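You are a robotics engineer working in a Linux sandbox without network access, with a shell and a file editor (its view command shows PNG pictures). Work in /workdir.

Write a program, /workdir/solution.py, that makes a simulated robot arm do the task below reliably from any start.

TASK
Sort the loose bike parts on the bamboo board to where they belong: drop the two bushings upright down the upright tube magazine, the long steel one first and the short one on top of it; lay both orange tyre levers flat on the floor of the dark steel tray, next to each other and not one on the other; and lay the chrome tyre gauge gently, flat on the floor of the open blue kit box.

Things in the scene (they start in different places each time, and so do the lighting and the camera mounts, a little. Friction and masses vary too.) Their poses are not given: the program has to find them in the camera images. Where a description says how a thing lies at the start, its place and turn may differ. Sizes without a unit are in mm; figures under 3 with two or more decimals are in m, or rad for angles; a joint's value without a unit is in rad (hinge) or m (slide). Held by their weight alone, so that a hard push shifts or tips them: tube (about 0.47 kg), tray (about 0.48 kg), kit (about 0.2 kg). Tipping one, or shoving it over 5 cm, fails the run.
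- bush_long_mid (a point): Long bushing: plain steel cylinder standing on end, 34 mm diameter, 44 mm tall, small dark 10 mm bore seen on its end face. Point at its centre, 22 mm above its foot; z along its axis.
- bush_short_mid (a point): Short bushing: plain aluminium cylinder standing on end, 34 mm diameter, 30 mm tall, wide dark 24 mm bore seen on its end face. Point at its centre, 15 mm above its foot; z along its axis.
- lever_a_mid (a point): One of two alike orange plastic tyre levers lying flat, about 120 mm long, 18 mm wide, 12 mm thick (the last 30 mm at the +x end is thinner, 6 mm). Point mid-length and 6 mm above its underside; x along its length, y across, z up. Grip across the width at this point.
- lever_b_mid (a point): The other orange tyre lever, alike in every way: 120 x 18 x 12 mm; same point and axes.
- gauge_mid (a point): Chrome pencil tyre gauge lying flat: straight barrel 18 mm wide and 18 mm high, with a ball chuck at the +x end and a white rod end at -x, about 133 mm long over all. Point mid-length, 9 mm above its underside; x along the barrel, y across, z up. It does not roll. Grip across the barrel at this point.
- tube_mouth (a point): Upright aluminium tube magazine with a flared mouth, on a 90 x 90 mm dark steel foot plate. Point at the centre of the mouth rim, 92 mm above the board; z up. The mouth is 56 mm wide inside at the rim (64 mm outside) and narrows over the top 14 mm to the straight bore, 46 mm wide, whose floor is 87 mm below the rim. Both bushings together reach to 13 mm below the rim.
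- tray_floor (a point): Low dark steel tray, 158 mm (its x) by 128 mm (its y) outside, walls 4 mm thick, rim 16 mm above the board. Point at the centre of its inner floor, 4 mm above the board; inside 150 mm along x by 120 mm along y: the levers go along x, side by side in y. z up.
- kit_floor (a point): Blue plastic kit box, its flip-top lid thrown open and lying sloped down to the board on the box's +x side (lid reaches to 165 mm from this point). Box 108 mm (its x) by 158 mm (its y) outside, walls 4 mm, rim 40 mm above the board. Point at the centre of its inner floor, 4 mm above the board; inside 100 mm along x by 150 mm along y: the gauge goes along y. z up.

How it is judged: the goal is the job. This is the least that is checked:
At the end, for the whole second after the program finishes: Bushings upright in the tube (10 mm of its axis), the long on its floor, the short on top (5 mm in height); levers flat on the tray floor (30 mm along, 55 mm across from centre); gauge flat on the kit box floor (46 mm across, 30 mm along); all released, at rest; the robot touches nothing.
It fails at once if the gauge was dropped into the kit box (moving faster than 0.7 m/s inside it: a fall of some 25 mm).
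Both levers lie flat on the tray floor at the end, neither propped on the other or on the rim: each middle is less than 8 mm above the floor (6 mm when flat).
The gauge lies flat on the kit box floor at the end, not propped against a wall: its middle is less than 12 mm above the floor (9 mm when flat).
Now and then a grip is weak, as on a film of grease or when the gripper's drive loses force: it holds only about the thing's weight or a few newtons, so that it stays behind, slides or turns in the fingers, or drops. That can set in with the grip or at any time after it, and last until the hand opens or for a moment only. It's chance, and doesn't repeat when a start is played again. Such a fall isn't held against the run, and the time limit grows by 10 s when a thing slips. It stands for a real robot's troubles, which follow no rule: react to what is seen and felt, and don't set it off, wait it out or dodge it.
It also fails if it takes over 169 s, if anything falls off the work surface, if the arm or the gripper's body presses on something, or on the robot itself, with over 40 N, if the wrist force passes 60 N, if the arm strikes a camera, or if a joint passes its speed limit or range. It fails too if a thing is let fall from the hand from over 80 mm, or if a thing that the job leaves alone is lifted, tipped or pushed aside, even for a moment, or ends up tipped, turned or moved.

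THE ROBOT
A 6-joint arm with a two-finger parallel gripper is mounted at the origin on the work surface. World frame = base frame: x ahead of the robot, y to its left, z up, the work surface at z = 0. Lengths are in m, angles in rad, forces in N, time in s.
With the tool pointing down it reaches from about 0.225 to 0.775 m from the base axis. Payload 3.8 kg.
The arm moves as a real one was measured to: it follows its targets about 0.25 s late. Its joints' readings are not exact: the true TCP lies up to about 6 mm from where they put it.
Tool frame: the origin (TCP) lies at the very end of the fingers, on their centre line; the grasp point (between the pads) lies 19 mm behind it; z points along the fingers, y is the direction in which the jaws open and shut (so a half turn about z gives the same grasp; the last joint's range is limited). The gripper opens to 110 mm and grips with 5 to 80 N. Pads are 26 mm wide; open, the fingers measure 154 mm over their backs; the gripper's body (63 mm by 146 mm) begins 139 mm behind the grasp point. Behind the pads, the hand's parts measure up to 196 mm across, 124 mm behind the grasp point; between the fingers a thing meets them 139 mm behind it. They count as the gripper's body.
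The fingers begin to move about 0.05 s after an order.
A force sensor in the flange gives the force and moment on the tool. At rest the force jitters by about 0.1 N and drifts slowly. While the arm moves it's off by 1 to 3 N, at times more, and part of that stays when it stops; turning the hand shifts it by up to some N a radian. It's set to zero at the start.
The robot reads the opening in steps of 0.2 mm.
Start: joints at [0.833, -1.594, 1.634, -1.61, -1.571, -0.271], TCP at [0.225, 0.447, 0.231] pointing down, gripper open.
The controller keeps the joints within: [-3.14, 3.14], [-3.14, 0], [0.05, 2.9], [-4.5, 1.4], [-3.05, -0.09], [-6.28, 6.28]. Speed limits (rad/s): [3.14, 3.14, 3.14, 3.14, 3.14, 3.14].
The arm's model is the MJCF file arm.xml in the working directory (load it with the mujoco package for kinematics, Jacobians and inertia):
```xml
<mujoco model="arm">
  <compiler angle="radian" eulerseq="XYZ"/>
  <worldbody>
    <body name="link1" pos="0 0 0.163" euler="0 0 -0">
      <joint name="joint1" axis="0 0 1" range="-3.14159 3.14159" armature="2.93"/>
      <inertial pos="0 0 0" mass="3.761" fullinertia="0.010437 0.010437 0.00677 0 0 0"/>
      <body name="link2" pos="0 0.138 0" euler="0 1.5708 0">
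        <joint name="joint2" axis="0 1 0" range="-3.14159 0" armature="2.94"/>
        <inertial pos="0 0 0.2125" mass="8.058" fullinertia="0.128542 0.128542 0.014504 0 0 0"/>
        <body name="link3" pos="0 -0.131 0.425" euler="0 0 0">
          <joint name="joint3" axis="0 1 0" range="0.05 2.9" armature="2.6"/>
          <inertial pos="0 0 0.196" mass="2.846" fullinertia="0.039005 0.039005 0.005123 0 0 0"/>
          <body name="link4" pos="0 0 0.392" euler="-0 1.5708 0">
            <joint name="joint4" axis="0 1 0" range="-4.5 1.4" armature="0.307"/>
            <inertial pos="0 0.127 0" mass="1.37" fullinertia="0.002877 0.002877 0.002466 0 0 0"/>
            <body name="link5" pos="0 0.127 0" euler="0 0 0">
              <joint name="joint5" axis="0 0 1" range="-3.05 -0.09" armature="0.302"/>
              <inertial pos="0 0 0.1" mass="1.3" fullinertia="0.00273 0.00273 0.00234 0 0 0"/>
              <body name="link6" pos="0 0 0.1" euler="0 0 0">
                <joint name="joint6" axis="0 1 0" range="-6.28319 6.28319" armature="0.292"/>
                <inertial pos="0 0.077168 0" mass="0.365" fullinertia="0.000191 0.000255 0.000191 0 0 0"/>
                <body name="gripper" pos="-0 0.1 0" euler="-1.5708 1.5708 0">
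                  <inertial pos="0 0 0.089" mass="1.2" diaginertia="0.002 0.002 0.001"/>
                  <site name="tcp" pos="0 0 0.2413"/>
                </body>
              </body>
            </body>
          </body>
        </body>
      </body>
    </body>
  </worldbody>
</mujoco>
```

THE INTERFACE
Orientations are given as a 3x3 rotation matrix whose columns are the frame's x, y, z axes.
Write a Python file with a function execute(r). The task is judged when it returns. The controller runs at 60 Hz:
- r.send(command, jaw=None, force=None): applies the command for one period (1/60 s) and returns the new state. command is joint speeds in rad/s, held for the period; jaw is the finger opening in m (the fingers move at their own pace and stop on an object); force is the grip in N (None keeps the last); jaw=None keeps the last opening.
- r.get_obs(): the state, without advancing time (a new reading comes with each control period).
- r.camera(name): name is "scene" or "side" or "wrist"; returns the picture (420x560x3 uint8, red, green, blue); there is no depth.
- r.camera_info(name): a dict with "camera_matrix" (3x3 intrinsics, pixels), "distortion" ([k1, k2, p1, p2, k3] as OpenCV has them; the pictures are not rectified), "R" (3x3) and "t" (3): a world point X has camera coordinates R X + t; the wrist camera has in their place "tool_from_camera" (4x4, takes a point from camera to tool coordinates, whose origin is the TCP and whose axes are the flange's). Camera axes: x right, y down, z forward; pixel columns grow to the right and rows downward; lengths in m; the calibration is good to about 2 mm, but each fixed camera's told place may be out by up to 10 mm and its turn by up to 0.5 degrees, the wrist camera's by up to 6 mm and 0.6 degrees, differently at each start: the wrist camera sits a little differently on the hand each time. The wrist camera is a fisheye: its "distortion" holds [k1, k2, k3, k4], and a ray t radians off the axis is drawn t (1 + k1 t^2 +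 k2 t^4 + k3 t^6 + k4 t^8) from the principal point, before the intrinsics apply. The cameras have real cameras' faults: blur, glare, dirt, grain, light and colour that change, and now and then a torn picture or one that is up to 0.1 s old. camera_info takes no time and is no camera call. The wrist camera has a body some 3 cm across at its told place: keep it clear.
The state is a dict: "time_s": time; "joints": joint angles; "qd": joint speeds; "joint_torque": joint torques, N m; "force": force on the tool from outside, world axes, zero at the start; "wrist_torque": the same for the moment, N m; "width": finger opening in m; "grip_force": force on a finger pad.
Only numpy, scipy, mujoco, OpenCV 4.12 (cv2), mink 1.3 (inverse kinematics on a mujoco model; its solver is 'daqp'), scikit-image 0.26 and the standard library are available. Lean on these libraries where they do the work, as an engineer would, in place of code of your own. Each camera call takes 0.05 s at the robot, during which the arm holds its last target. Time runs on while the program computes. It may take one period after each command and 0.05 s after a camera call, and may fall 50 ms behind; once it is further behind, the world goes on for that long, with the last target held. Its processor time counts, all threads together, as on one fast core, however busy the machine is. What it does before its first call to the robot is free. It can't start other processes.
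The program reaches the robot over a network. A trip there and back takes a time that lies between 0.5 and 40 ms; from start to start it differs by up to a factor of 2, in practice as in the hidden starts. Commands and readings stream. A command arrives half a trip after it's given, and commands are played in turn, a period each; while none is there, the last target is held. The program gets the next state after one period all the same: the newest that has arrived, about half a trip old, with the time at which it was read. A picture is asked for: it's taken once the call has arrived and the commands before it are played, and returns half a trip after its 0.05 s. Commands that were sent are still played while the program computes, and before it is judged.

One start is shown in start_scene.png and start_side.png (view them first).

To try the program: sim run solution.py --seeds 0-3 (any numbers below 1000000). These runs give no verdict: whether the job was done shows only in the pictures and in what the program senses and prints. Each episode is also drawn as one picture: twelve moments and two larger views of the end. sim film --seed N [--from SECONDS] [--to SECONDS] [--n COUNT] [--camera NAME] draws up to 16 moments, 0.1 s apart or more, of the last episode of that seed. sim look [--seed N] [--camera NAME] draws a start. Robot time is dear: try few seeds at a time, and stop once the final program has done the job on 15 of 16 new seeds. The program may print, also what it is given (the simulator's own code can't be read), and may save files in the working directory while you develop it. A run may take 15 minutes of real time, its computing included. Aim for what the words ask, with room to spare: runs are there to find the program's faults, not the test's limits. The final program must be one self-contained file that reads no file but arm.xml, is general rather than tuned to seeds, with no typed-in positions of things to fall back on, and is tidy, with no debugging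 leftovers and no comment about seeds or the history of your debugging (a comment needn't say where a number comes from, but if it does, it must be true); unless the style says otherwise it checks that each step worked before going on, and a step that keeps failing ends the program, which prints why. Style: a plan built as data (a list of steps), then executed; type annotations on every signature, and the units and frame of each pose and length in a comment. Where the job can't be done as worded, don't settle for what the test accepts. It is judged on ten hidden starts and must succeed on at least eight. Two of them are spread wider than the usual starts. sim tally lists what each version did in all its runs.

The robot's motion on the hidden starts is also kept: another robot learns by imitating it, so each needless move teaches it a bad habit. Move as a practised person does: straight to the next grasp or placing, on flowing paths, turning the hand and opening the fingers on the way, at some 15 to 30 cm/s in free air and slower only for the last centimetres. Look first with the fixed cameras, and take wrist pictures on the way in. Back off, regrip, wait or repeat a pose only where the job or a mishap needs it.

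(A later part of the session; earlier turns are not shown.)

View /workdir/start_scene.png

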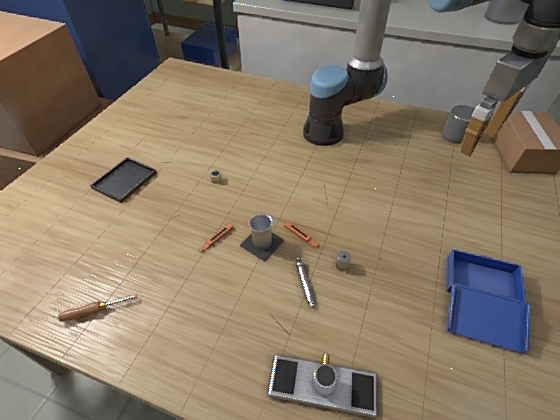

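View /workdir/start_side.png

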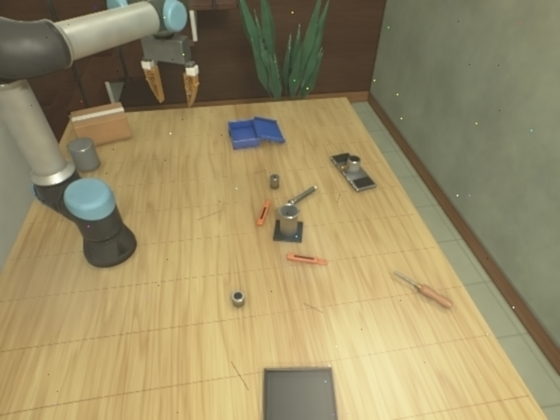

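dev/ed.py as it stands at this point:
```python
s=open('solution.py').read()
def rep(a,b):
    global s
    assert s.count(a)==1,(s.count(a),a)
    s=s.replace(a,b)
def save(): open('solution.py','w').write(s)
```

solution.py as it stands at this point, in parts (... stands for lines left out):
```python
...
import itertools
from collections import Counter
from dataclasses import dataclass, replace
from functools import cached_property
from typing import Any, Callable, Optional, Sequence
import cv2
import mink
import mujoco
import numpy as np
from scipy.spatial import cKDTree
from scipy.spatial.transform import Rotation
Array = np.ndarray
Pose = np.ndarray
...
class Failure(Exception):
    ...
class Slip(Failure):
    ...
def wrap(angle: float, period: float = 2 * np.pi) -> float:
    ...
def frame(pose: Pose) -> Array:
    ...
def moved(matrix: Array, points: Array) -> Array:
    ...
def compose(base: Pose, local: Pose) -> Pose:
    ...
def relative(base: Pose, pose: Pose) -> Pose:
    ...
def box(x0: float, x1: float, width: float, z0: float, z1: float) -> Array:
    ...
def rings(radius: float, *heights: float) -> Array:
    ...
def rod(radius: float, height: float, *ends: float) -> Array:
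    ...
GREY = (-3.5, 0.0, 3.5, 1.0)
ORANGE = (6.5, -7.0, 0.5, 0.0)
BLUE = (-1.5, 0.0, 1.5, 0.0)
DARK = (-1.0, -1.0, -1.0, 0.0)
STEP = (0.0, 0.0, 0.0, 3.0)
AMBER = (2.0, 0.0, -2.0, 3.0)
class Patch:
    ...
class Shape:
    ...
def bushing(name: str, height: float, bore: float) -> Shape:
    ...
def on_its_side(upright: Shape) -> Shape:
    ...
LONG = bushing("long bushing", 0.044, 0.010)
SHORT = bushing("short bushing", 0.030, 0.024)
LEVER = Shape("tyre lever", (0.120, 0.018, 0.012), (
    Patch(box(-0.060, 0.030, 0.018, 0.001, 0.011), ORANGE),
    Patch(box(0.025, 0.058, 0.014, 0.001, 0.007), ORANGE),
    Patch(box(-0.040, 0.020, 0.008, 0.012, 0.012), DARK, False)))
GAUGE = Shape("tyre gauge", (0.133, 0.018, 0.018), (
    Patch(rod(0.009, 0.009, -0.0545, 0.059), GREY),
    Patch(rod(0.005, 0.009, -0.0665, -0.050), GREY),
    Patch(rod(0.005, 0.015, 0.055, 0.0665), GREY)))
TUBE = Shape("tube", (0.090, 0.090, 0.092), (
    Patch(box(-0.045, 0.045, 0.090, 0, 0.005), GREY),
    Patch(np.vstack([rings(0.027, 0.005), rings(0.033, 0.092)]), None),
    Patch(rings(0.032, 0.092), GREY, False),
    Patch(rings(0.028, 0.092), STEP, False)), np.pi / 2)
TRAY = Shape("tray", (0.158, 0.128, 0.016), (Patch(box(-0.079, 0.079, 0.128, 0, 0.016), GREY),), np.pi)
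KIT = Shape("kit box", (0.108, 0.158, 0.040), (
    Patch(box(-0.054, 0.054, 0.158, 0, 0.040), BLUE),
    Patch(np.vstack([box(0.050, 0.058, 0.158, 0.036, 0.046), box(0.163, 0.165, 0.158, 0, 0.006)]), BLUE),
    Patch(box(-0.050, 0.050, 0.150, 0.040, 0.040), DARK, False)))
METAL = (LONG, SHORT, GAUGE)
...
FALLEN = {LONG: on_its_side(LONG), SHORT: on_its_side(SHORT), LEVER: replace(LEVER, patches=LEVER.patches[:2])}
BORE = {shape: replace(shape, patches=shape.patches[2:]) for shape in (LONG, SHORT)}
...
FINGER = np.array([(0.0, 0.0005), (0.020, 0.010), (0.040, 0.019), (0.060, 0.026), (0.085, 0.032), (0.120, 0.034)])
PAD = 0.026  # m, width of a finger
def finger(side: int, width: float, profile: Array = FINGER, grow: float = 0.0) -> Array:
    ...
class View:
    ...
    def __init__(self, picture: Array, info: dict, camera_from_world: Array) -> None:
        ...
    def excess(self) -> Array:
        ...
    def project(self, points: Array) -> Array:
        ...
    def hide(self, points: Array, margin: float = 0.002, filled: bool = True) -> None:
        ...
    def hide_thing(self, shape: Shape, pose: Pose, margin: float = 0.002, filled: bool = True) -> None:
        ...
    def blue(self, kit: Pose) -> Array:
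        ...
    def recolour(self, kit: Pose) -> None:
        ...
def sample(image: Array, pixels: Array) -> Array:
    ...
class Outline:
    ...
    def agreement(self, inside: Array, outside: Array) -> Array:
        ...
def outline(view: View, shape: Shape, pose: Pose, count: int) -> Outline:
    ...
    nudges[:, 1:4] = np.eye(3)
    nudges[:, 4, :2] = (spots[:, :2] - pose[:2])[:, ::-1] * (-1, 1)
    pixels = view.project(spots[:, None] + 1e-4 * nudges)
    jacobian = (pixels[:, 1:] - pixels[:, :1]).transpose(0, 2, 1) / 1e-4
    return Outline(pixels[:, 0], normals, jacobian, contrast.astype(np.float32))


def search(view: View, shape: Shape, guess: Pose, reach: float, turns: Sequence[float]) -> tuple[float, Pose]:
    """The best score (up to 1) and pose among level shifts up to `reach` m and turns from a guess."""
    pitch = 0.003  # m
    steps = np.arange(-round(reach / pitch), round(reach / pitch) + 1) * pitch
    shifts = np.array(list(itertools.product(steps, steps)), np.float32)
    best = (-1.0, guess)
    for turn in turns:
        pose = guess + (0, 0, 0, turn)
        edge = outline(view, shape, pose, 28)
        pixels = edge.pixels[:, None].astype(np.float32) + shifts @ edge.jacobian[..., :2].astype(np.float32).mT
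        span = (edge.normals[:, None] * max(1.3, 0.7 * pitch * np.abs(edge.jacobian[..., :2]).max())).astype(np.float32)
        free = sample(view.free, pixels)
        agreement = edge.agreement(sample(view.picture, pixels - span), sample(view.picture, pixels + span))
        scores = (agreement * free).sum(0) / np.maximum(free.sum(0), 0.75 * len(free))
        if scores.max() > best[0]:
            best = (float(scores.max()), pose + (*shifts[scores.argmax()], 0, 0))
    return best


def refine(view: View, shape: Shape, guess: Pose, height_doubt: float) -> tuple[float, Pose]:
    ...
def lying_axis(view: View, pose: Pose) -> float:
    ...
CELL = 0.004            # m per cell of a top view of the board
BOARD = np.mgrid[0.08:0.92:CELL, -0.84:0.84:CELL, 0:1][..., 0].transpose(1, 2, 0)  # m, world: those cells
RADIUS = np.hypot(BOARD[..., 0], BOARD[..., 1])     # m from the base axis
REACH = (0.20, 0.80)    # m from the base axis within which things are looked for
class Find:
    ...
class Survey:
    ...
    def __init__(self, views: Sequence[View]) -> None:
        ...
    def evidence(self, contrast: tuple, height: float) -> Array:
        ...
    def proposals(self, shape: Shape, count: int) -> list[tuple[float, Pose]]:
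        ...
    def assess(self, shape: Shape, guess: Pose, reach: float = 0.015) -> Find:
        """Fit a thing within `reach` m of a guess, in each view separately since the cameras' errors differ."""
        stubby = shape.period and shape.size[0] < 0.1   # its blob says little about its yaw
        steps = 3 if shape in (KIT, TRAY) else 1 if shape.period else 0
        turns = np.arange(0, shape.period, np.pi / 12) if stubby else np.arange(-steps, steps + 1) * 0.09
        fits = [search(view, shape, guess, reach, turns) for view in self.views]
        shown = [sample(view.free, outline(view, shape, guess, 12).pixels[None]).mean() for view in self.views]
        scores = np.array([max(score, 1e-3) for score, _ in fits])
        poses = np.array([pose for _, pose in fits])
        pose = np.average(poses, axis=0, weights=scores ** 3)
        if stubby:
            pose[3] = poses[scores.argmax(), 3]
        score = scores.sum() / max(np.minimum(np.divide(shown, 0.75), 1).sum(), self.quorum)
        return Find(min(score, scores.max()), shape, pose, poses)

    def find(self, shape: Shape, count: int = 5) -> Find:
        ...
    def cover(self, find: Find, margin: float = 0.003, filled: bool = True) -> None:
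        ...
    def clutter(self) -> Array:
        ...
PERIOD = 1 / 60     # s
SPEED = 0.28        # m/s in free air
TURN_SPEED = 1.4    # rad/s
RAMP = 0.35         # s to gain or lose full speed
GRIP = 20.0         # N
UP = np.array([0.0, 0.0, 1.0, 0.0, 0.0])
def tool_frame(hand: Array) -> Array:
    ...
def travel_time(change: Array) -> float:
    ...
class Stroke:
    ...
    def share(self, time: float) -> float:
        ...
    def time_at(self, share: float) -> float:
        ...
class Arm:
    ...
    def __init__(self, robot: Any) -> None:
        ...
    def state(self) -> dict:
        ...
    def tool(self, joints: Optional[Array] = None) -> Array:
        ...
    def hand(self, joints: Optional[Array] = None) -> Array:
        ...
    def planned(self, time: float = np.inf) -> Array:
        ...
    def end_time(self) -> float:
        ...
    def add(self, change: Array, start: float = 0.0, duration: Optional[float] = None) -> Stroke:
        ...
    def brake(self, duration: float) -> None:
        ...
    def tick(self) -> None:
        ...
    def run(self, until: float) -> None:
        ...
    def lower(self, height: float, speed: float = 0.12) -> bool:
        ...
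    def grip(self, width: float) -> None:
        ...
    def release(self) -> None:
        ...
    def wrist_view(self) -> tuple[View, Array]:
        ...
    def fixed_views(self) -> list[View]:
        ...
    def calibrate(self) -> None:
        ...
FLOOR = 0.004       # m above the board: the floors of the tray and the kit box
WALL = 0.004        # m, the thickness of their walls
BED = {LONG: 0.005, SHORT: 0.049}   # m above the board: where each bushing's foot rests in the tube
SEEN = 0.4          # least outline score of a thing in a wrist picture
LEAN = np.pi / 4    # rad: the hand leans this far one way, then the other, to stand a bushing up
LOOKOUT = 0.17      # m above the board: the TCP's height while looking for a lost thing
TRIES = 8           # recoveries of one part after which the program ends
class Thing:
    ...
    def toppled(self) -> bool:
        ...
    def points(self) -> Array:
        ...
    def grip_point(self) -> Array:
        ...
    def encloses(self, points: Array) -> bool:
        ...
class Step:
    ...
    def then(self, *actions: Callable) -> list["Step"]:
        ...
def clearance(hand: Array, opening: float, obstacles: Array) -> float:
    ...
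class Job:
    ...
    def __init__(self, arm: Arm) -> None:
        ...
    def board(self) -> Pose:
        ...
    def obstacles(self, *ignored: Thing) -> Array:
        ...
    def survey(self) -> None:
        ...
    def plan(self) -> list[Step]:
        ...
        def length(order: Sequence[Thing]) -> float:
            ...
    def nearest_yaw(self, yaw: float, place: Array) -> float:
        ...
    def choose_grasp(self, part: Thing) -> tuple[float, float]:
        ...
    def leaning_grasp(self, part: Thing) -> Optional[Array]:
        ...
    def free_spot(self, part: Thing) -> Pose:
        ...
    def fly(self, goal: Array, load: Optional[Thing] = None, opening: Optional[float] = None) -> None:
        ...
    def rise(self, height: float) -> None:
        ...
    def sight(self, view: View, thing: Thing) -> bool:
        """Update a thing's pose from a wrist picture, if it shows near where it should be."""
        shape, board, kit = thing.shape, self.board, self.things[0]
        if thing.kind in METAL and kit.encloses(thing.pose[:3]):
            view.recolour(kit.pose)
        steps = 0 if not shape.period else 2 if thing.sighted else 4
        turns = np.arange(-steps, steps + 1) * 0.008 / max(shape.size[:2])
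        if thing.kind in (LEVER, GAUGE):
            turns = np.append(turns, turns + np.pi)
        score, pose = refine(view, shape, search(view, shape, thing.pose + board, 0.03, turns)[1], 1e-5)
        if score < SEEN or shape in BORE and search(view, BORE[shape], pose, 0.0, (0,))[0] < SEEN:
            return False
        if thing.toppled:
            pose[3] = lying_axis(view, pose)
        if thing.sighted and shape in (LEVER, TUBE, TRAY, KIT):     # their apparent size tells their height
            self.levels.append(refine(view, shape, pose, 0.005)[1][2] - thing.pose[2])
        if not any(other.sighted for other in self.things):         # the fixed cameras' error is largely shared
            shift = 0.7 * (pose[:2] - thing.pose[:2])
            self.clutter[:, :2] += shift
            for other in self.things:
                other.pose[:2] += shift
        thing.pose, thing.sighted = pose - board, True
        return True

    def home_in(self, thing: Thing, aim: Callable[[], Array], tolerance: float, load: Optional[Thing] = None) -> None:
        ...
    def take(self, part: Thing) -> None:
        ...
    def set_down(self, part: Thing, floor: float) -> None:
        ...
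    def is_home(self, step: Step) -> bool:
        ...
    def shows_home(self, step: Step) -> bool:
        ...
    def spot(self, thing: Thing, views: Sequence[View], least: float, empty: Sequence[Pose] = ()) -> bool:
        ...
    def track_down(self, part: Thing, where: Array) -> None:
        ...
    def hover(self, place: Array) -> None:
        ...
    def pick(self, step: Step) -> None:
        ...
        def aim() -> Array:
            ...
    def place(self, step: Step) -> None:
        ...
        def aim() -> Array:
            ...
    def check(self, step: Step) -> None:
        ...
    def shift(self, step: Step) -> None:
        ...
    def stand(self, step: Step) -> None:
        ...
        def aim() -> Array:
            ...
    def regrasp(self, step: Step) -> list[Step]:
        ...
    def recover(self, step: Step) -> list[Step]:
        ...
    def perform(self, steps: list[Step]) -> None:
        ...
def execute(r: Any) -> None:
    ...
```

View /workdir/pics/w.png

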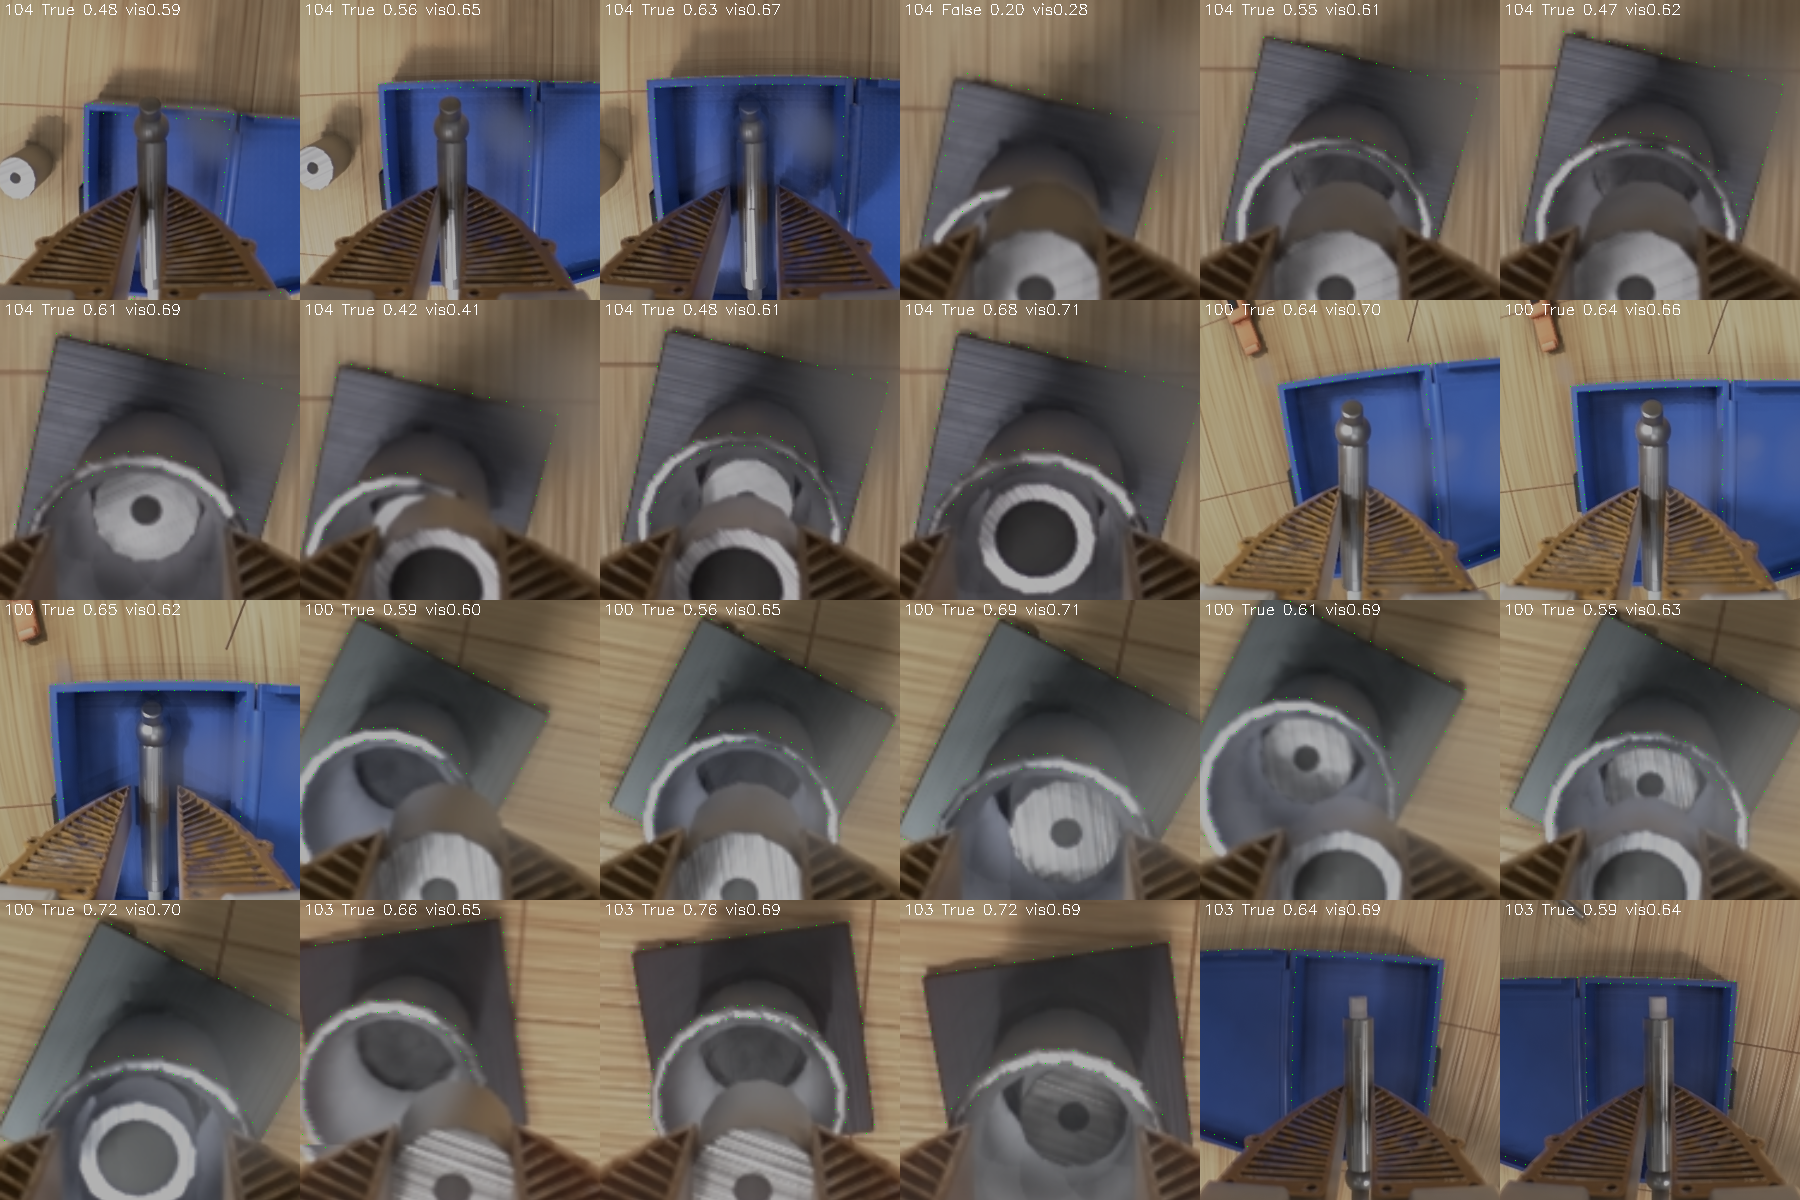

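```bash
cd /workdir; PYTHONPATH=dev python - <<'E'
import ed
from ed import *
rep('''def search(view''','''def share_shown(view: View, shape: Shape, pose: Pose) -> float:
    """The share of a thing's outline that is in the picture and not masked."""
    return float(sample(view.free, outline(view, shape, pose, 16).pixels[None]).mean())


def search(view''')
rep("sample(view.free, outline(view, shape, guess, 12).pixels[None]).mean() for","share_shown(view, shape, guess) for")
rep('''        if thing.kind in METAL and kit.encloses''','''        if share_shown(view, shape, thing.pose + board) < 0.35:
            return False
        if thing.kind in METAL and kit.encloses''')
rep('''        if score < SEEN or shape in BORE and search(view, BORE[shape], pose, 0.0, (0,))[0] < SEEN:
''','''        least = 0.85 * SEEN if shape in (TUBE, TRAY, KIT) else SEEN     # a held part hides some of its home
        if score < least or (shape in BORE and search(view, BORE[shape], pose, 0.0, (0,))[0] < SEEN):
''')
save()
E
sed -n '12,$p' solution.py | sed -n '1,470p'; awk 'length>120{print FNR": "length}' solution.py
```

```text
import itertools
from collections import Counter
from dataclasses import dataclass, replace
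from functools import cached_property
from typing import Any, Callable, Optional, Sequence

import cv2
import mink
import mujoco
import numpy as np
from scipy.spatial import cKDTree
from scipy.spatial.transform import Rotation

Array = np.ndarray
Pose = np.ndarray

cv2.setNumThreads(1)


class Failure(Exception):
    """A step did not work; the message says why."""


class Slip(Failure):
    """The held part has left the fingers."""


# ------------------------------------------------------------------------------------------ geometry

def wrap(angle: float, period: float = 2 * np.pi) -> float:
    return (angle + period / 2) % period - period / 2


def frame(pose: Pose) -> Array:
    """The 4x4 matrix of a pose."""
    c, s = np.cos(pose[3]), np.sin(pose[3])
    return np.array([[c, -s, 0, pose[0]], [s, c, 0, pose[1]], [0, 0, 1, pose[2]], [0, 0, 0, 1]])


def moved(matrix: Array, points: Array) -> Array:
    return points @ matrix[:3, :3].T + matrix[:3, 3]


def compose(base: Pose, local: Pose) -> Pose:
    """The world pose of a pose given in the frame of `base`."""
    return np.append(moved(frame(base), local[:3]), base[3] + local[3])


def relative(base: Pose, pose: Pose) -> Pose:
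    """A world pose in the frame of `base`."""
    return np.append(moved(np.linalg.inv(frame(base)), pose[:3]), pose[3] - base[3])


def box(x0: float, x1: float, width: float, z0: float, z1: float) -> Array:
    """Corners of a box centred in y."""
    return np.array(list(itertools.product((x0, x1), (-width / 2, width / 2), (z0, z1))))


def rings(radius: float, *heights: float) -> Array:
    """Circles about the z axis."""
    turn = np.linspace(0, 2 * np.pi, 28, endpoint=False)
    return np.array([(radius * np.cos(a), radius * np.sin(a), z) for z in heights for a in turn])


def rod(radius: float, height: float, *ends: float) -> Array:
    """Circles about a line along x at the given height."""
    return rings(radius, *ends)[:, ::-1] + (0, 0, height)


# How a patch differs from what lies around it: weights on its relative excess of red, green and blue,
# and on the size of the brightness step whatever its sign.
GREY = (-3.5, 0.0, 3.5, 1.0)
ORANGE = (6.5, -7.0, 0.5, 0.0)
BLUE = (-1.5, 0.0, 1.5, 0.0)
DARK = (-1.0, -1.0, -1.0, 0.0)
STEP = (0.0, 0.0, 0.0, 3.0)
AMBER = (2.0, 0.0, -2.0, 3.0)


@dataclass(frozen=True, eq=False)
class Patch:
    """A convex piece of a thing, whose outline shows in pictures."""
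    points: Array                       # m, thing frame
    contrast: Optional[tuple]           # None: the piece only hides others
    solid: bool = True                  # solids hide each other's outlines; marks are always seen


@dataclass(frozen=True, eq=False)
class Shape:
    name: str
    size: tuple[float, float, float]    # m, along the thing's x, y, z
    patches: tuple[Patch, ...]
    period: float = 2 * np.pi           # rad of yaw after which it looks the same; 0 if round


def bushing(name: str, height: float, bore: float) -> Shape:
    return Shape(name, (0.034, 0.034, height), (
        Patch(rings(0.017, 0, height), None),
        Patch(rings(0.0165, height), GREY, False),
        Patch(rings(bore / 2, height), DARK, False)), 0.0)


def on_its_side(upright: Shape) -> Shape:
    """A toppled bushing, its axis along x. Its flanks mirror the board; only a band along its top looks grey."""
    half = upright.size[2] / 2
    return Shape(upright.name, (2 * half, 0.034, 0.034), (
        Patch(rod(0.0165, 0.017, -half, half), GREY),
        Patch(box(-half, half, 0.022, 0.031, 0.031), GREY, False)), np.pi)


LONG = bushing("long bushing", 0.044, 0.010)
SHORT = bushing("short bushing", 0.030, 0.024)
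LEVER = Shape("tyre lever", (0.120, 0.018, 0.012), (
    Patch(box(-0.060, 0.030, 0.018, 0.001, 0.011), ORANGE),
    Patch(box(0.025, 0.058, 0.014, 0.001, 0.007), ORANGE),
    Patch(box(-0.040, 0.020, 0.008, 0.012, 0.012), DARK, False)))
GAUGE = Shape("tyre gauge", (0.133, 0.018, 0.018), (
    Patch(rod(0.009, 0.009, -0.0545, 0.059), GREY),
    Patch(rod(0.005, 0.009, -0.0665, -0.050), GREY),
    Patch(rod(0.005, 0.015, 0.055, 0.0665), GREY)))
TUBE = Shape("tube", (0.090, 0.090, 0.092), (
    Patch(box(-0.045, 0.045, 0.090, 0, 0.005), GREY),
    Patch(np.vstack([rings(0.027, 0.005), rings(0.033, 0.092)]), None),
    Patch(rings(0.032, 0.092), GREY, False),
    Patch(rings(0.028, 0.092), STEP, False)), np.pi / 2)
TRAY = Shape("tray", (0.158, 0.128, 0.016), (Patch(box(-0.079, 0.079, 0.128, 0, 0.016), GREY),), np.pi)
KIT = Shape("kit box", (0.108, 0.158, 0.040), (
    Patch(box(-0.054, 0.054, 0.158, 0, 0.040), BLUE),
    Patch(np.vstack([box(0.050, 0.058, 0.158, 0.036, 0.046), box(0.163, 0.165, 0.158, 0, 0.006)]), BLUE),
    Patch(box(-0.050, 0.050, 0.150, 0.040, 0.040), DARK, False)))
METAL = (LONG, SHORT, GAUGE)

# How a part may lie after a fall, besides the way it lay at the start.
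FALLEN = {LONG: on_its_side(LONG), SHORT: on_its_side(SHORT), LEVER: replace(LEVER, patches=LEVER.patches[:2])}
BORE = {shape: replace(shape, patches=shape.patches[2:]) for shape in (LONG, SHORT)}

# A finger's profile: m behind its tip, and its thickness there in m.
FINGER = np.array([(0.0, 0.0005), (0.020, 0.010), (0.040, 0.019), (0.060, 0.026), (0.085, 0.032), (0.120, 0.034)])
PAD = 0.026  # m, width of a finger


def finger(side: int, width: float, profile: Array = FINGER, grow: float = 0.0) -> Array:
    """Corners (m, tool frame) of one finger at a jaw opening, grown by a margin."""
    return np.array([(x * (PAD / 2 + grow), side * (width / 2 + y), grow - back)
                     for back, thick in profile for x in (-1, 1) for y in (-grow, thick + grow)])


# -------------------------------------------------------------------------------------------- vision

class View:
    """A picture, its camera's place, and a mask of the pixels that other things cover."""

    def __init__(self, picture: Array, info: dict, camera_from_world: Array) -> None:
        self.picture = cv2.GaussianBlur(picture.astype(np.float32), (0, 0), 0.7)
        self.free = np.ones(picture.shape[:2], np.uint8)
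        self.info = info
        self.camera_from_world = camera_from_world

    @cached_property
    def excess(self) -> Array:
        """Each pixel's log colour less that of the board around it."""
        board = cv2.resize(cv2.medianBlur(self.picture[2::4, 2::4].astype(np.uint8), 41), self.free.shape[::-1])
        return np.log((self.picture + 12) / (board + np.float32(12)))

    def project(self, points: Array) -> Array:
        """World points (..., 3) to px (..., 2)."""
        local = moved(self.camera_from_world, points)
        ray = local[..., :2] / np.maximum(local[..., 2:], 0.01)
        r = np.hypot(ray[..., :1], ray[..., 1:]) + 1e-12
        drawn = np.arctan(r) if "tool_from_camera" in self.info else r
        k1, k2 = self.info["distortion"][:2]
        matrix = self.info["camera_matrix"]
        return ray * (drawn / r * (1 + drawn ** 2 * (k1 + k2 * drawn ** 2))) * matrix.diagonal()[:2] + matrix[:2, 2]

    def hide(self, points: Array, margin: float = 0.002, filled: bool = True) -> None:
        """Mask the convex hull of world points, or only its border, with a margin in m."""
        hull = cv2.convexHull(self.project(points).clip(-2000, 2000).round().astype(np.int32))
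        distance = np.linalg.norm(moved(self.camera_from_world, points.mean(0)))
        cv2.polylines(self.free, [hull], True, 0, 1 + round(2 * margin * self.info["camera_matrix"][0, 0] / distance))
        if filled:
            cv2.fillConvexPoly(self.free, hull, 0)

    def hide_thing(self, shape: Shape, pose: Pose, margin: float = 0.002, filled: bool = True) -> None:
        for patch in shape.patches:
            if patch.solid:
                self.hide(moved(frame(pose), patch.points), margin, filled)

    def blue(self, kit: Pose) -> Array:
        """A mask of the blue pixels on and around the kit box."""
        corners = self.project(moved(frame(kit), box(-0.075, 0.185, 0.2, 0, 0.05))).clip(-2000, 2000)
        region = cv2.fillConvexPoly(np.zeros_like(self.free), cv2.convexHull(corners.astype(np.int32)), 1)
        return (region > 0) & (self.picture[..., 2] > 1.15 * self.picture[..., 0])

    def recolour(self, kit: Pose) -> None:
        """Turn the kit box's blue to a warm colour, so that metal stands out on it as it does on wood."""
        blue = self.blue(kit)
        self.picture[blue] = self.picture[blue][:, ::-1]


def sample(image: Array, pixels: Array) -> Array:
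    return cv2.remap(image, pixels.astype(np.float32), None, cv2.INTER_LINEAR)


@dataclass
class Outline:
    """Samples along the edges that a thing should show in a view."""
    pixels: Array       # (n, 2) px
    normals: Array      # (n, 2) outward unit vectors in the picture
    jacobian: Array     # (n, 2, 4) px per m or rad of the pose
    contrast: Array     # (n, 4)

    def agreement(self, inside: Array, outside: Array) -> Array:
        """How well colour pairs (n, m, 3) match the expected contrast: (n, m), from -1 to 1."""
        excess = (inside - outside) / ((inside + outside) / 2 + 12)
        signed = (excess @ self.contrast[:, :3, None])[..., 0]
        return np.tanh(signed + np.abs(excess[..., 1]) * self.contrast[:, 3:])


def outline(view: View, shape: Shape, pose: Pose, count: int) -> Outline:
    """About `count` samples round each patch, less those that the thing itself hides."""
    hulls = []
    for patch in shape.patches:
        points = moved(frame(pose), patch.points)
        pixels = view.project(points).astype(np.float32)
        order = cv2.convexHull(pixels, returnPoints=False)[:, 0]
        order = np.append(order, order[0])
        sides = np.diff(pixels[order], axis=0)
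        lengths = np.hypot(*sides.T) + 1e-6
        hulls.append((patch, points[order], pixels[order[:-1]], sides[:, ::-1] * (1, -1) / lengths[:, None], lengths))
    rows = []
    for patch, points, _, normals, lengths in hulls:
        if patch.contrast is None:
            continue
        share = np.append(0, np.cumsum(lengths ** 0.7))     # short sides get more than their share
        place = np.interp((np.arange(count) + 0.5) / count * share[-1], share, np.arange(len(share)))
        side = place.astype(int)
        spots = points[side] + (place - side)[:, None] * (points[side + 1] - points[side])
        pixels = view.project(spots)
        seen = np.ones(count, bool)
        for other, _, corners, other_normals, _ in hulls:
            if other is not patch and other.solid and patch.solid:
                seen &= (pixels @ other_normals.T - (corners * other_normals).sum(1)).max(1) > 0
        rows.append(np.hstack([spots, normals[side], np.tile(patch.contrast, (count, 1))])[seen])
    spots, normals, contrast = np.split(np.vstack(rows), (3, 5), axis=1)
    nudges = np.zeros((len(spots), 5, 3))
    nudges[:, 1:4] = np.eye(3)
    nudges[:, 4, :2] = (spots[:, :2] - pose[:2])[:, ::-1] * (-1, 1)
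    pixels = view.project(spots[:, None] + 1e-4 * nudges)
    jacobian = (pixels[:, 1:] - pixels[:, :1]).transpose(0, 2, 1) / 1e-4
    return Outline(pixels[:, 0], normals, jacobian, contrast.astype(np.float32))


def share_shown(view: View, shape: Shape, pose: Pose) -> float:
    """The share of a thing's outline that is in the picture and not masked."""
    return float(sample(view.free, outline(view, shape, pose, 16).pixels[None]).mean())


def search(view: View, shape: Shape, guess: Pose, reach: float, turns: Sequence[float]) -> tuple[float, Pose]:
    """The best score (up to 1) and pose among level shifts up to `reach` m and turns from a guess."""
    pitch = 0.003  # m
    steps = np.arange(-round(reach / pitch), round(reach / pitch) + 1) * pitch
    shifts = np.array(list(itertools.product(steps, steps)), np.float32)
    best = (-1.0, guess)
    for turn in turns:
        pose = guess + (0, 0, 0, turn)
        edge = outline(view, shape, pose, 28)
        pixels = edge.pixels[:, None].astype(np.float32) + shifts @ edge.jacobian[..., :2].astype(np.float32).mT
        span = (edge.normals[:, None] * max(1.3, 0.7 * pitch * np.abs(edge.jacobian[..., :2]).max())).astype(np.float32)
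        free = sample(view.free, pixels)
        agreement = edge.agreement(sample(view.picture, pixels - span), sample(view.picture, pixels + span))
        scores = (agreement * free).sum(0) / np.maximum(free.sum(0), 0.75 * len(free))
        if scores.max() > best[0]:
            best = (float(scores.max()), pose + (*shifts[scores.argmax()], 0, 0))
    return best


def refine(view: View, shape: Shape, guess: Pose, height_doubt: float) -> tuple[float, Pose]:
    """Fit the outline to the nearest edges. The guess's height is taken as good to `height_doubt` m."""
    prior = np.array([0.01, 0.01, height_doubt, 0.2 if shape.period else 1e-4]) ** -2.0
    pose = guess.copy()
    along = np.arange(-7, 7.1, 0.5)  # px across the edge
    offsets = along[4:-4]
    for window in (4.0, 2.5, 1.5, 1.2):  # px
        edge = outline(view, shape, pose, 72)
        pixels = edge.pixels[:, None] + along[:, None] * edge.normals[:, None]
        colours = sample(view.picture, pixels)
        fitting = np.maximum(edge.agreement(colours[:, :-8], colours[:, 8:]), 0) * sample(view.free, pixels[:, 4:-4])
        light = colours ** 2    # blur spreads an edge evenly in light, not in pixel values
        steepness = np.linalg.norm(light[:, 3:-5] - light[:, 5:-3], axis=2)
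        peak = (steepness * fitting * np.exp(-0.5 * (offsets / window) ** 2)).argmax(1)
        near = steepness ** 2 * (np.abs(offsets - offsets[peak, None]) < 1.1) + 1e-9
        misses = (near * offsets).sum(1) / near.sum(1)
        slopes = np.einsum("ni,nij->nj", edge.normals, edge.jacobian)
        change = np.zeros(4)
        for scale in (window, window / 2, 0.5):  # px
            weights = fitting[np.arange(len(peak)), peak] / (1 + ((misses - slopes @ change) / scale) ** 2)
            change = np.linalg.solve(slopes.T * weights @ slopes + np.diag(prior),
                                     slopes.T @ (weights * misses) + prior * (guess - pose))
        pose += change
    return search(view, shape, pose, 0.0, (0.0,))


def lying_axis(view: View, pose: Pose) -> float:
    """The world heading of a toppled bushing's axis: the direction in which its shine varies least."""
    yaws = np.arange(36) * np.pi / 36
    lines = np.mgrid[-0.011:0.0111:0.002, -0.008:0.0081:0.004, 0:1][..., 0].T + (0, 0, 0.024)   # m, thing frame
    spread = [sample(view.picture, view.project(moved(frame(np.append(pose[:3], yaw)), lines))).std(1).sum()
              for yaw in yaws]
    return float(yaws[np.argmin(spread)])


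CELL = 0.004            # m per cell of a top view of the board
BOARD = np.mgrid[0.08:0.92:CELL, -0.84:0.84:CELL, 0:1][..., 0].transpose(1, 2, 0)  # m, world: those cells
RADIUS = np.hypot(BOARD[..., 0], BOARD[..., 1])     # m from the base axis
REACH = (0.20, 0.80)    # m from the base axis within which things are looked for


@dataclass(frozen=True)
class Find:
    score: float
    shape: Shape
    pose: Pose          # agreed between the views
    poses: Array        # as each view has it


class Survey:
    """Finds things anywhere within reach in one or more views."""

    def __init__(self, views: Sequence[View]) -> None:
        self.views = views
        self.quorum = min(len(views), 1.4)  # a thing seen in fewer views than this loses score
        self.maps = []                      # per view: px of each cell, and px per m of height
        for view in views:
            ground = view.project(BOARD)
            self.maps.append((ground, (view.project(BOARD + (0, 0, 0.04)) - ground) / 0.04))

    def evidence(self, contrast: tuple, height: float) -> Array:
        """For each cell, how much what is seen `height` m above it has a contrast to the board."""
        total, seen = 0.0, 0.0
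        for view, (ground, rise) in zip(self.views, self.maps):
            likeness = np.tanh(view.excess @ np.float32(contrast[:3]) + 0.5 * contrast[3] * np.abs(view.excess[..., 1]))
            total += sample(likeness * view.free, ground + height * rise)
            seen += sample(view.free, ground + height * rise)
        return np.float32(total / np.maximum(seen, self.quorum))

    def proposals(self, shape: Shape, count: int) -> list[tuple[float, Pose]]:
        """The strengths and poses of the blobs that best match a thing's colour and size."""
        round_top = shape is TUBE or not shape.period
        evidence = self.evidence(next(patch.contrast for patch in shape.patches if patch.contrast),
                                 shape.size[2] * (1.0 if round_top else 0.6))
        length, width = {TUBE: (0.064, 0.064), KIT: (0.219, 0.158)}.get(shape, shape.size[:2])
        offset = (length - shape.size[0]) / 2 if shape is KIT else 0.0  # m, from the origin to the blob's middle
        half = int(np.hypot(length, width) / 2 / CELL) + 5
        x, y = np.mgrid[-half:half + 1, -half:half + 1] * CELL
        yaws = np.arange(1 if round_top else 12) * np.pi / 12
        responses = []
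        for c, s in zip(np.cos(yaws), np.sin(yaws)):
            beyond = (np.hypot(x, y) - width / 2 if round_top else
                      np.maximum(np.abs(c * x + s * y) - length / 2, np.abs(c * y - s * x) - width / 2))
            inside, around = beyond < 0, (beyond > 0.004) & (beyond < 0.018)
            responses.append(cv2.filter2D(evidence, -1, np.float32(inside / inside.sum() - around / around.sum())))
        strength = np.max(responses, axis=0) * ((RADIUS > REACH[0]) & (RADIUS < REACH[1] + offset))
        blobs = []
        for _ in range({KIT: 1, TRAY: 3}.get(shape, count)):
            i, j = np.unravel_index(strength.argmax(), strength.shape)
            yaw = yaws[np.argmax([response[i, j] for response in responses])]
            for heading in yaw + np.arange(0, shape.period or 1, np.pi / 2 if shape in (KIT, TRAY) else np.pi):
                blobs.append((strength[i, j], compose(np.append(BOARD[i, j], heading), np.array([-offset, 0, 0, 0]))))
            cv2.circle(strength, (int(j), int(i)), int(max(0.03, 0.4 * length) / CELL), -1.0, -1)
        return blobs

    def assess(self, shape: Shape, guess: Pose, reach: float = 0.015) -> Find:
        """Fit a thing within `reach` m of a guess, in each view separately since the cameras' errors differ."""
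        stubby = shape.period and shape.size[0] < 0.1   # its blob says little about its yaw
        steps = 3 if shape in (KIT, TRAY) else 1 if shape.period else 0
        turns = np.arange(0, shape.period, np.pi / 12) if stubby else np.arange(-steps, steps + 1) * 0.09
        fits = [search(view, shape, guess, reach, turns) for view in self.views]
        shown = [share_shown(view, shape, guess) for view in self.views]
        scores = np.array([max(score, 1e-3) for score, _ in fits])
        poses = np.array([pose for _, pose in fits])
        pose = np.average(poses, axis=0, weights=scores ** 3)
        if stubby:
            pose[3] = poses[scores.argmax(), 3]
        score = scores.sum() / max(np.minimum(np.divide(shown, 0.75), 1).sum(), self.quorum)
        return Find(min(score, scores.max()), shape, pose, poses)

    def find(self, shape: Shape, count: int = 5) -> Find:
        """The best match, by outline and by colour, among `count` likely places."""
        reach = {KIT: 0.033, TRAY: 0.018}.get(shape, 0.015)     # m
        finds = [(strength, self.assess(shape, guess, reach)) for strength, guess in self.proposals(shape, count)]
        best = max(finds, key=lambda pair: 0.5 * pair[0] + pair[1].score)[1]
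        return max((self.assess(shape, pose, 0.021) for pose in best.poses), key=lambda find: find.score)

    def cover(self, find: Find, margin: float = 0.003, filled: bool = True) -> None:
        """Mask a thing, or only its outline, with a margin in m, so that it is not taken for another."""
        for view, pose in zip(self.views, find.poses):
            view.hide_thing(find.shape, pose, margin, filled)
            if find.shape is KIT and filled:
                blue = cv2.erode(np.uint8(view.blue(pose)), np.ones((3, 3)))
                view.free[cv2.dilate(blue, np.ones((7, 7))) > 0] = 0

    def clutter(self) -> Array:
        """Points (m, world) at a guessed height over whatever is neither board nor masked."""
        odd = np.maximum(self.evidence(GREY, 0.01), self.evidence(ORANGE, 0.01)) > 0.5
        return BOARD[odd & (RADIUS < REACH[1] + 0.05)] + (0, 0, 0.03)


# -------------------------------------------------------------------------------------------- motion
# A hand pose is [x, y, z, yaw, tilt]: the TCP in the world (m), the heading of the tool's x axis, and
# the tool's lean about the jaws' axis (rad; 0 points straight down).

PERIOD = 1 / 60     # s
SPEED = 0.28        # m/s in free air
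TURN_SPEED = 1.4    # rad/s
RAMP = 0.35         # s to gain or lose full speed
GRIP = 20.0         # N
UP = np.array([0.0, 0.0, 1.0, 0.0, 0.0])


def tool_frame(hand: Array) -> Array:
    """world_from_tool of a hand pose."""
    matrix = frame(hand)
    matrix[:3, :3] = Rotation.from_euler("ZXY", (hand[3], np.pi, hand[4])).as_matrix()
    return matrix


def travel_time(change: Array) -> float:
    turn = max(abs(change[3]), 2 * abs(change[4]))
    return RAMP + max(np.linalg.norm(change[:3]) / SPEED, turn / TURN_SPEED, 0.1)


@dataclass(frozen=True)
class Stroke:
    """A smooth change of the hand pose. Strokes overlap and add up to one flowing path."""
    change: Array
    start: float
    duration: float

    def share(self, time: float) -> float:
        ramp = min(RAMP, self.duration / 2)
        elapsed = min(max(time - self.start, 0.0), self.duration)
        t = min(elapsed, self.duration - elapsed)
        run = t - ramp / 2 if t > ramp else (t - ramp / np.pi * np.sin(np.pi * t / ramp)) / 2
        return run / (self.duration - ramp) if t == elapsed else 1 - run / (self.duration - ramp)

    def time_at(self, share: float) -> float:
        times = np.linspace(self.start, self.start + self.duration, 25)
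        return float(np.interp(share, [self.share(t) for t in times], times))


class Arm:
    """Plays strokes on the robot, works the jaws and takes pictures."""

    def __init__(self, robot: Any) -> None:
        model = mujoco.MjModel.from_xml_path("arm.xml")
        self.target, self.measured = mink.Configuration(model), mink.Configuration(model)
        self.task = mink.FrameTask("tcp", "site", position_cost=1.0, orientation_cost=0.3)
        self.limits = [mink.ConfigurationLimit(model, min_distance_from_limits=0.05),
                       mink.VelocityLimit(model, {f"joint{i}": 2.4 for i in range(1, 7)})]
        self.robot = robot
        self.states = [robot.get_obs()]
        self.target.update(self.state["joints"])
        self.rest = self.hand()         # the sum of the strokes that have ended
        self.strokes: list[Stroke] = []
        self.clock = 0.0                # s of commands sent
        self.jaw, self.force = self.state["width"], GRIP
        self.least_width = 0.0          # m: a narrower opening means that the held part is gone
        self.wrist_info = robot.camera_info("wrist")
        self.mount = self.wrist_info["tool_from_camera"]

911: 121
```

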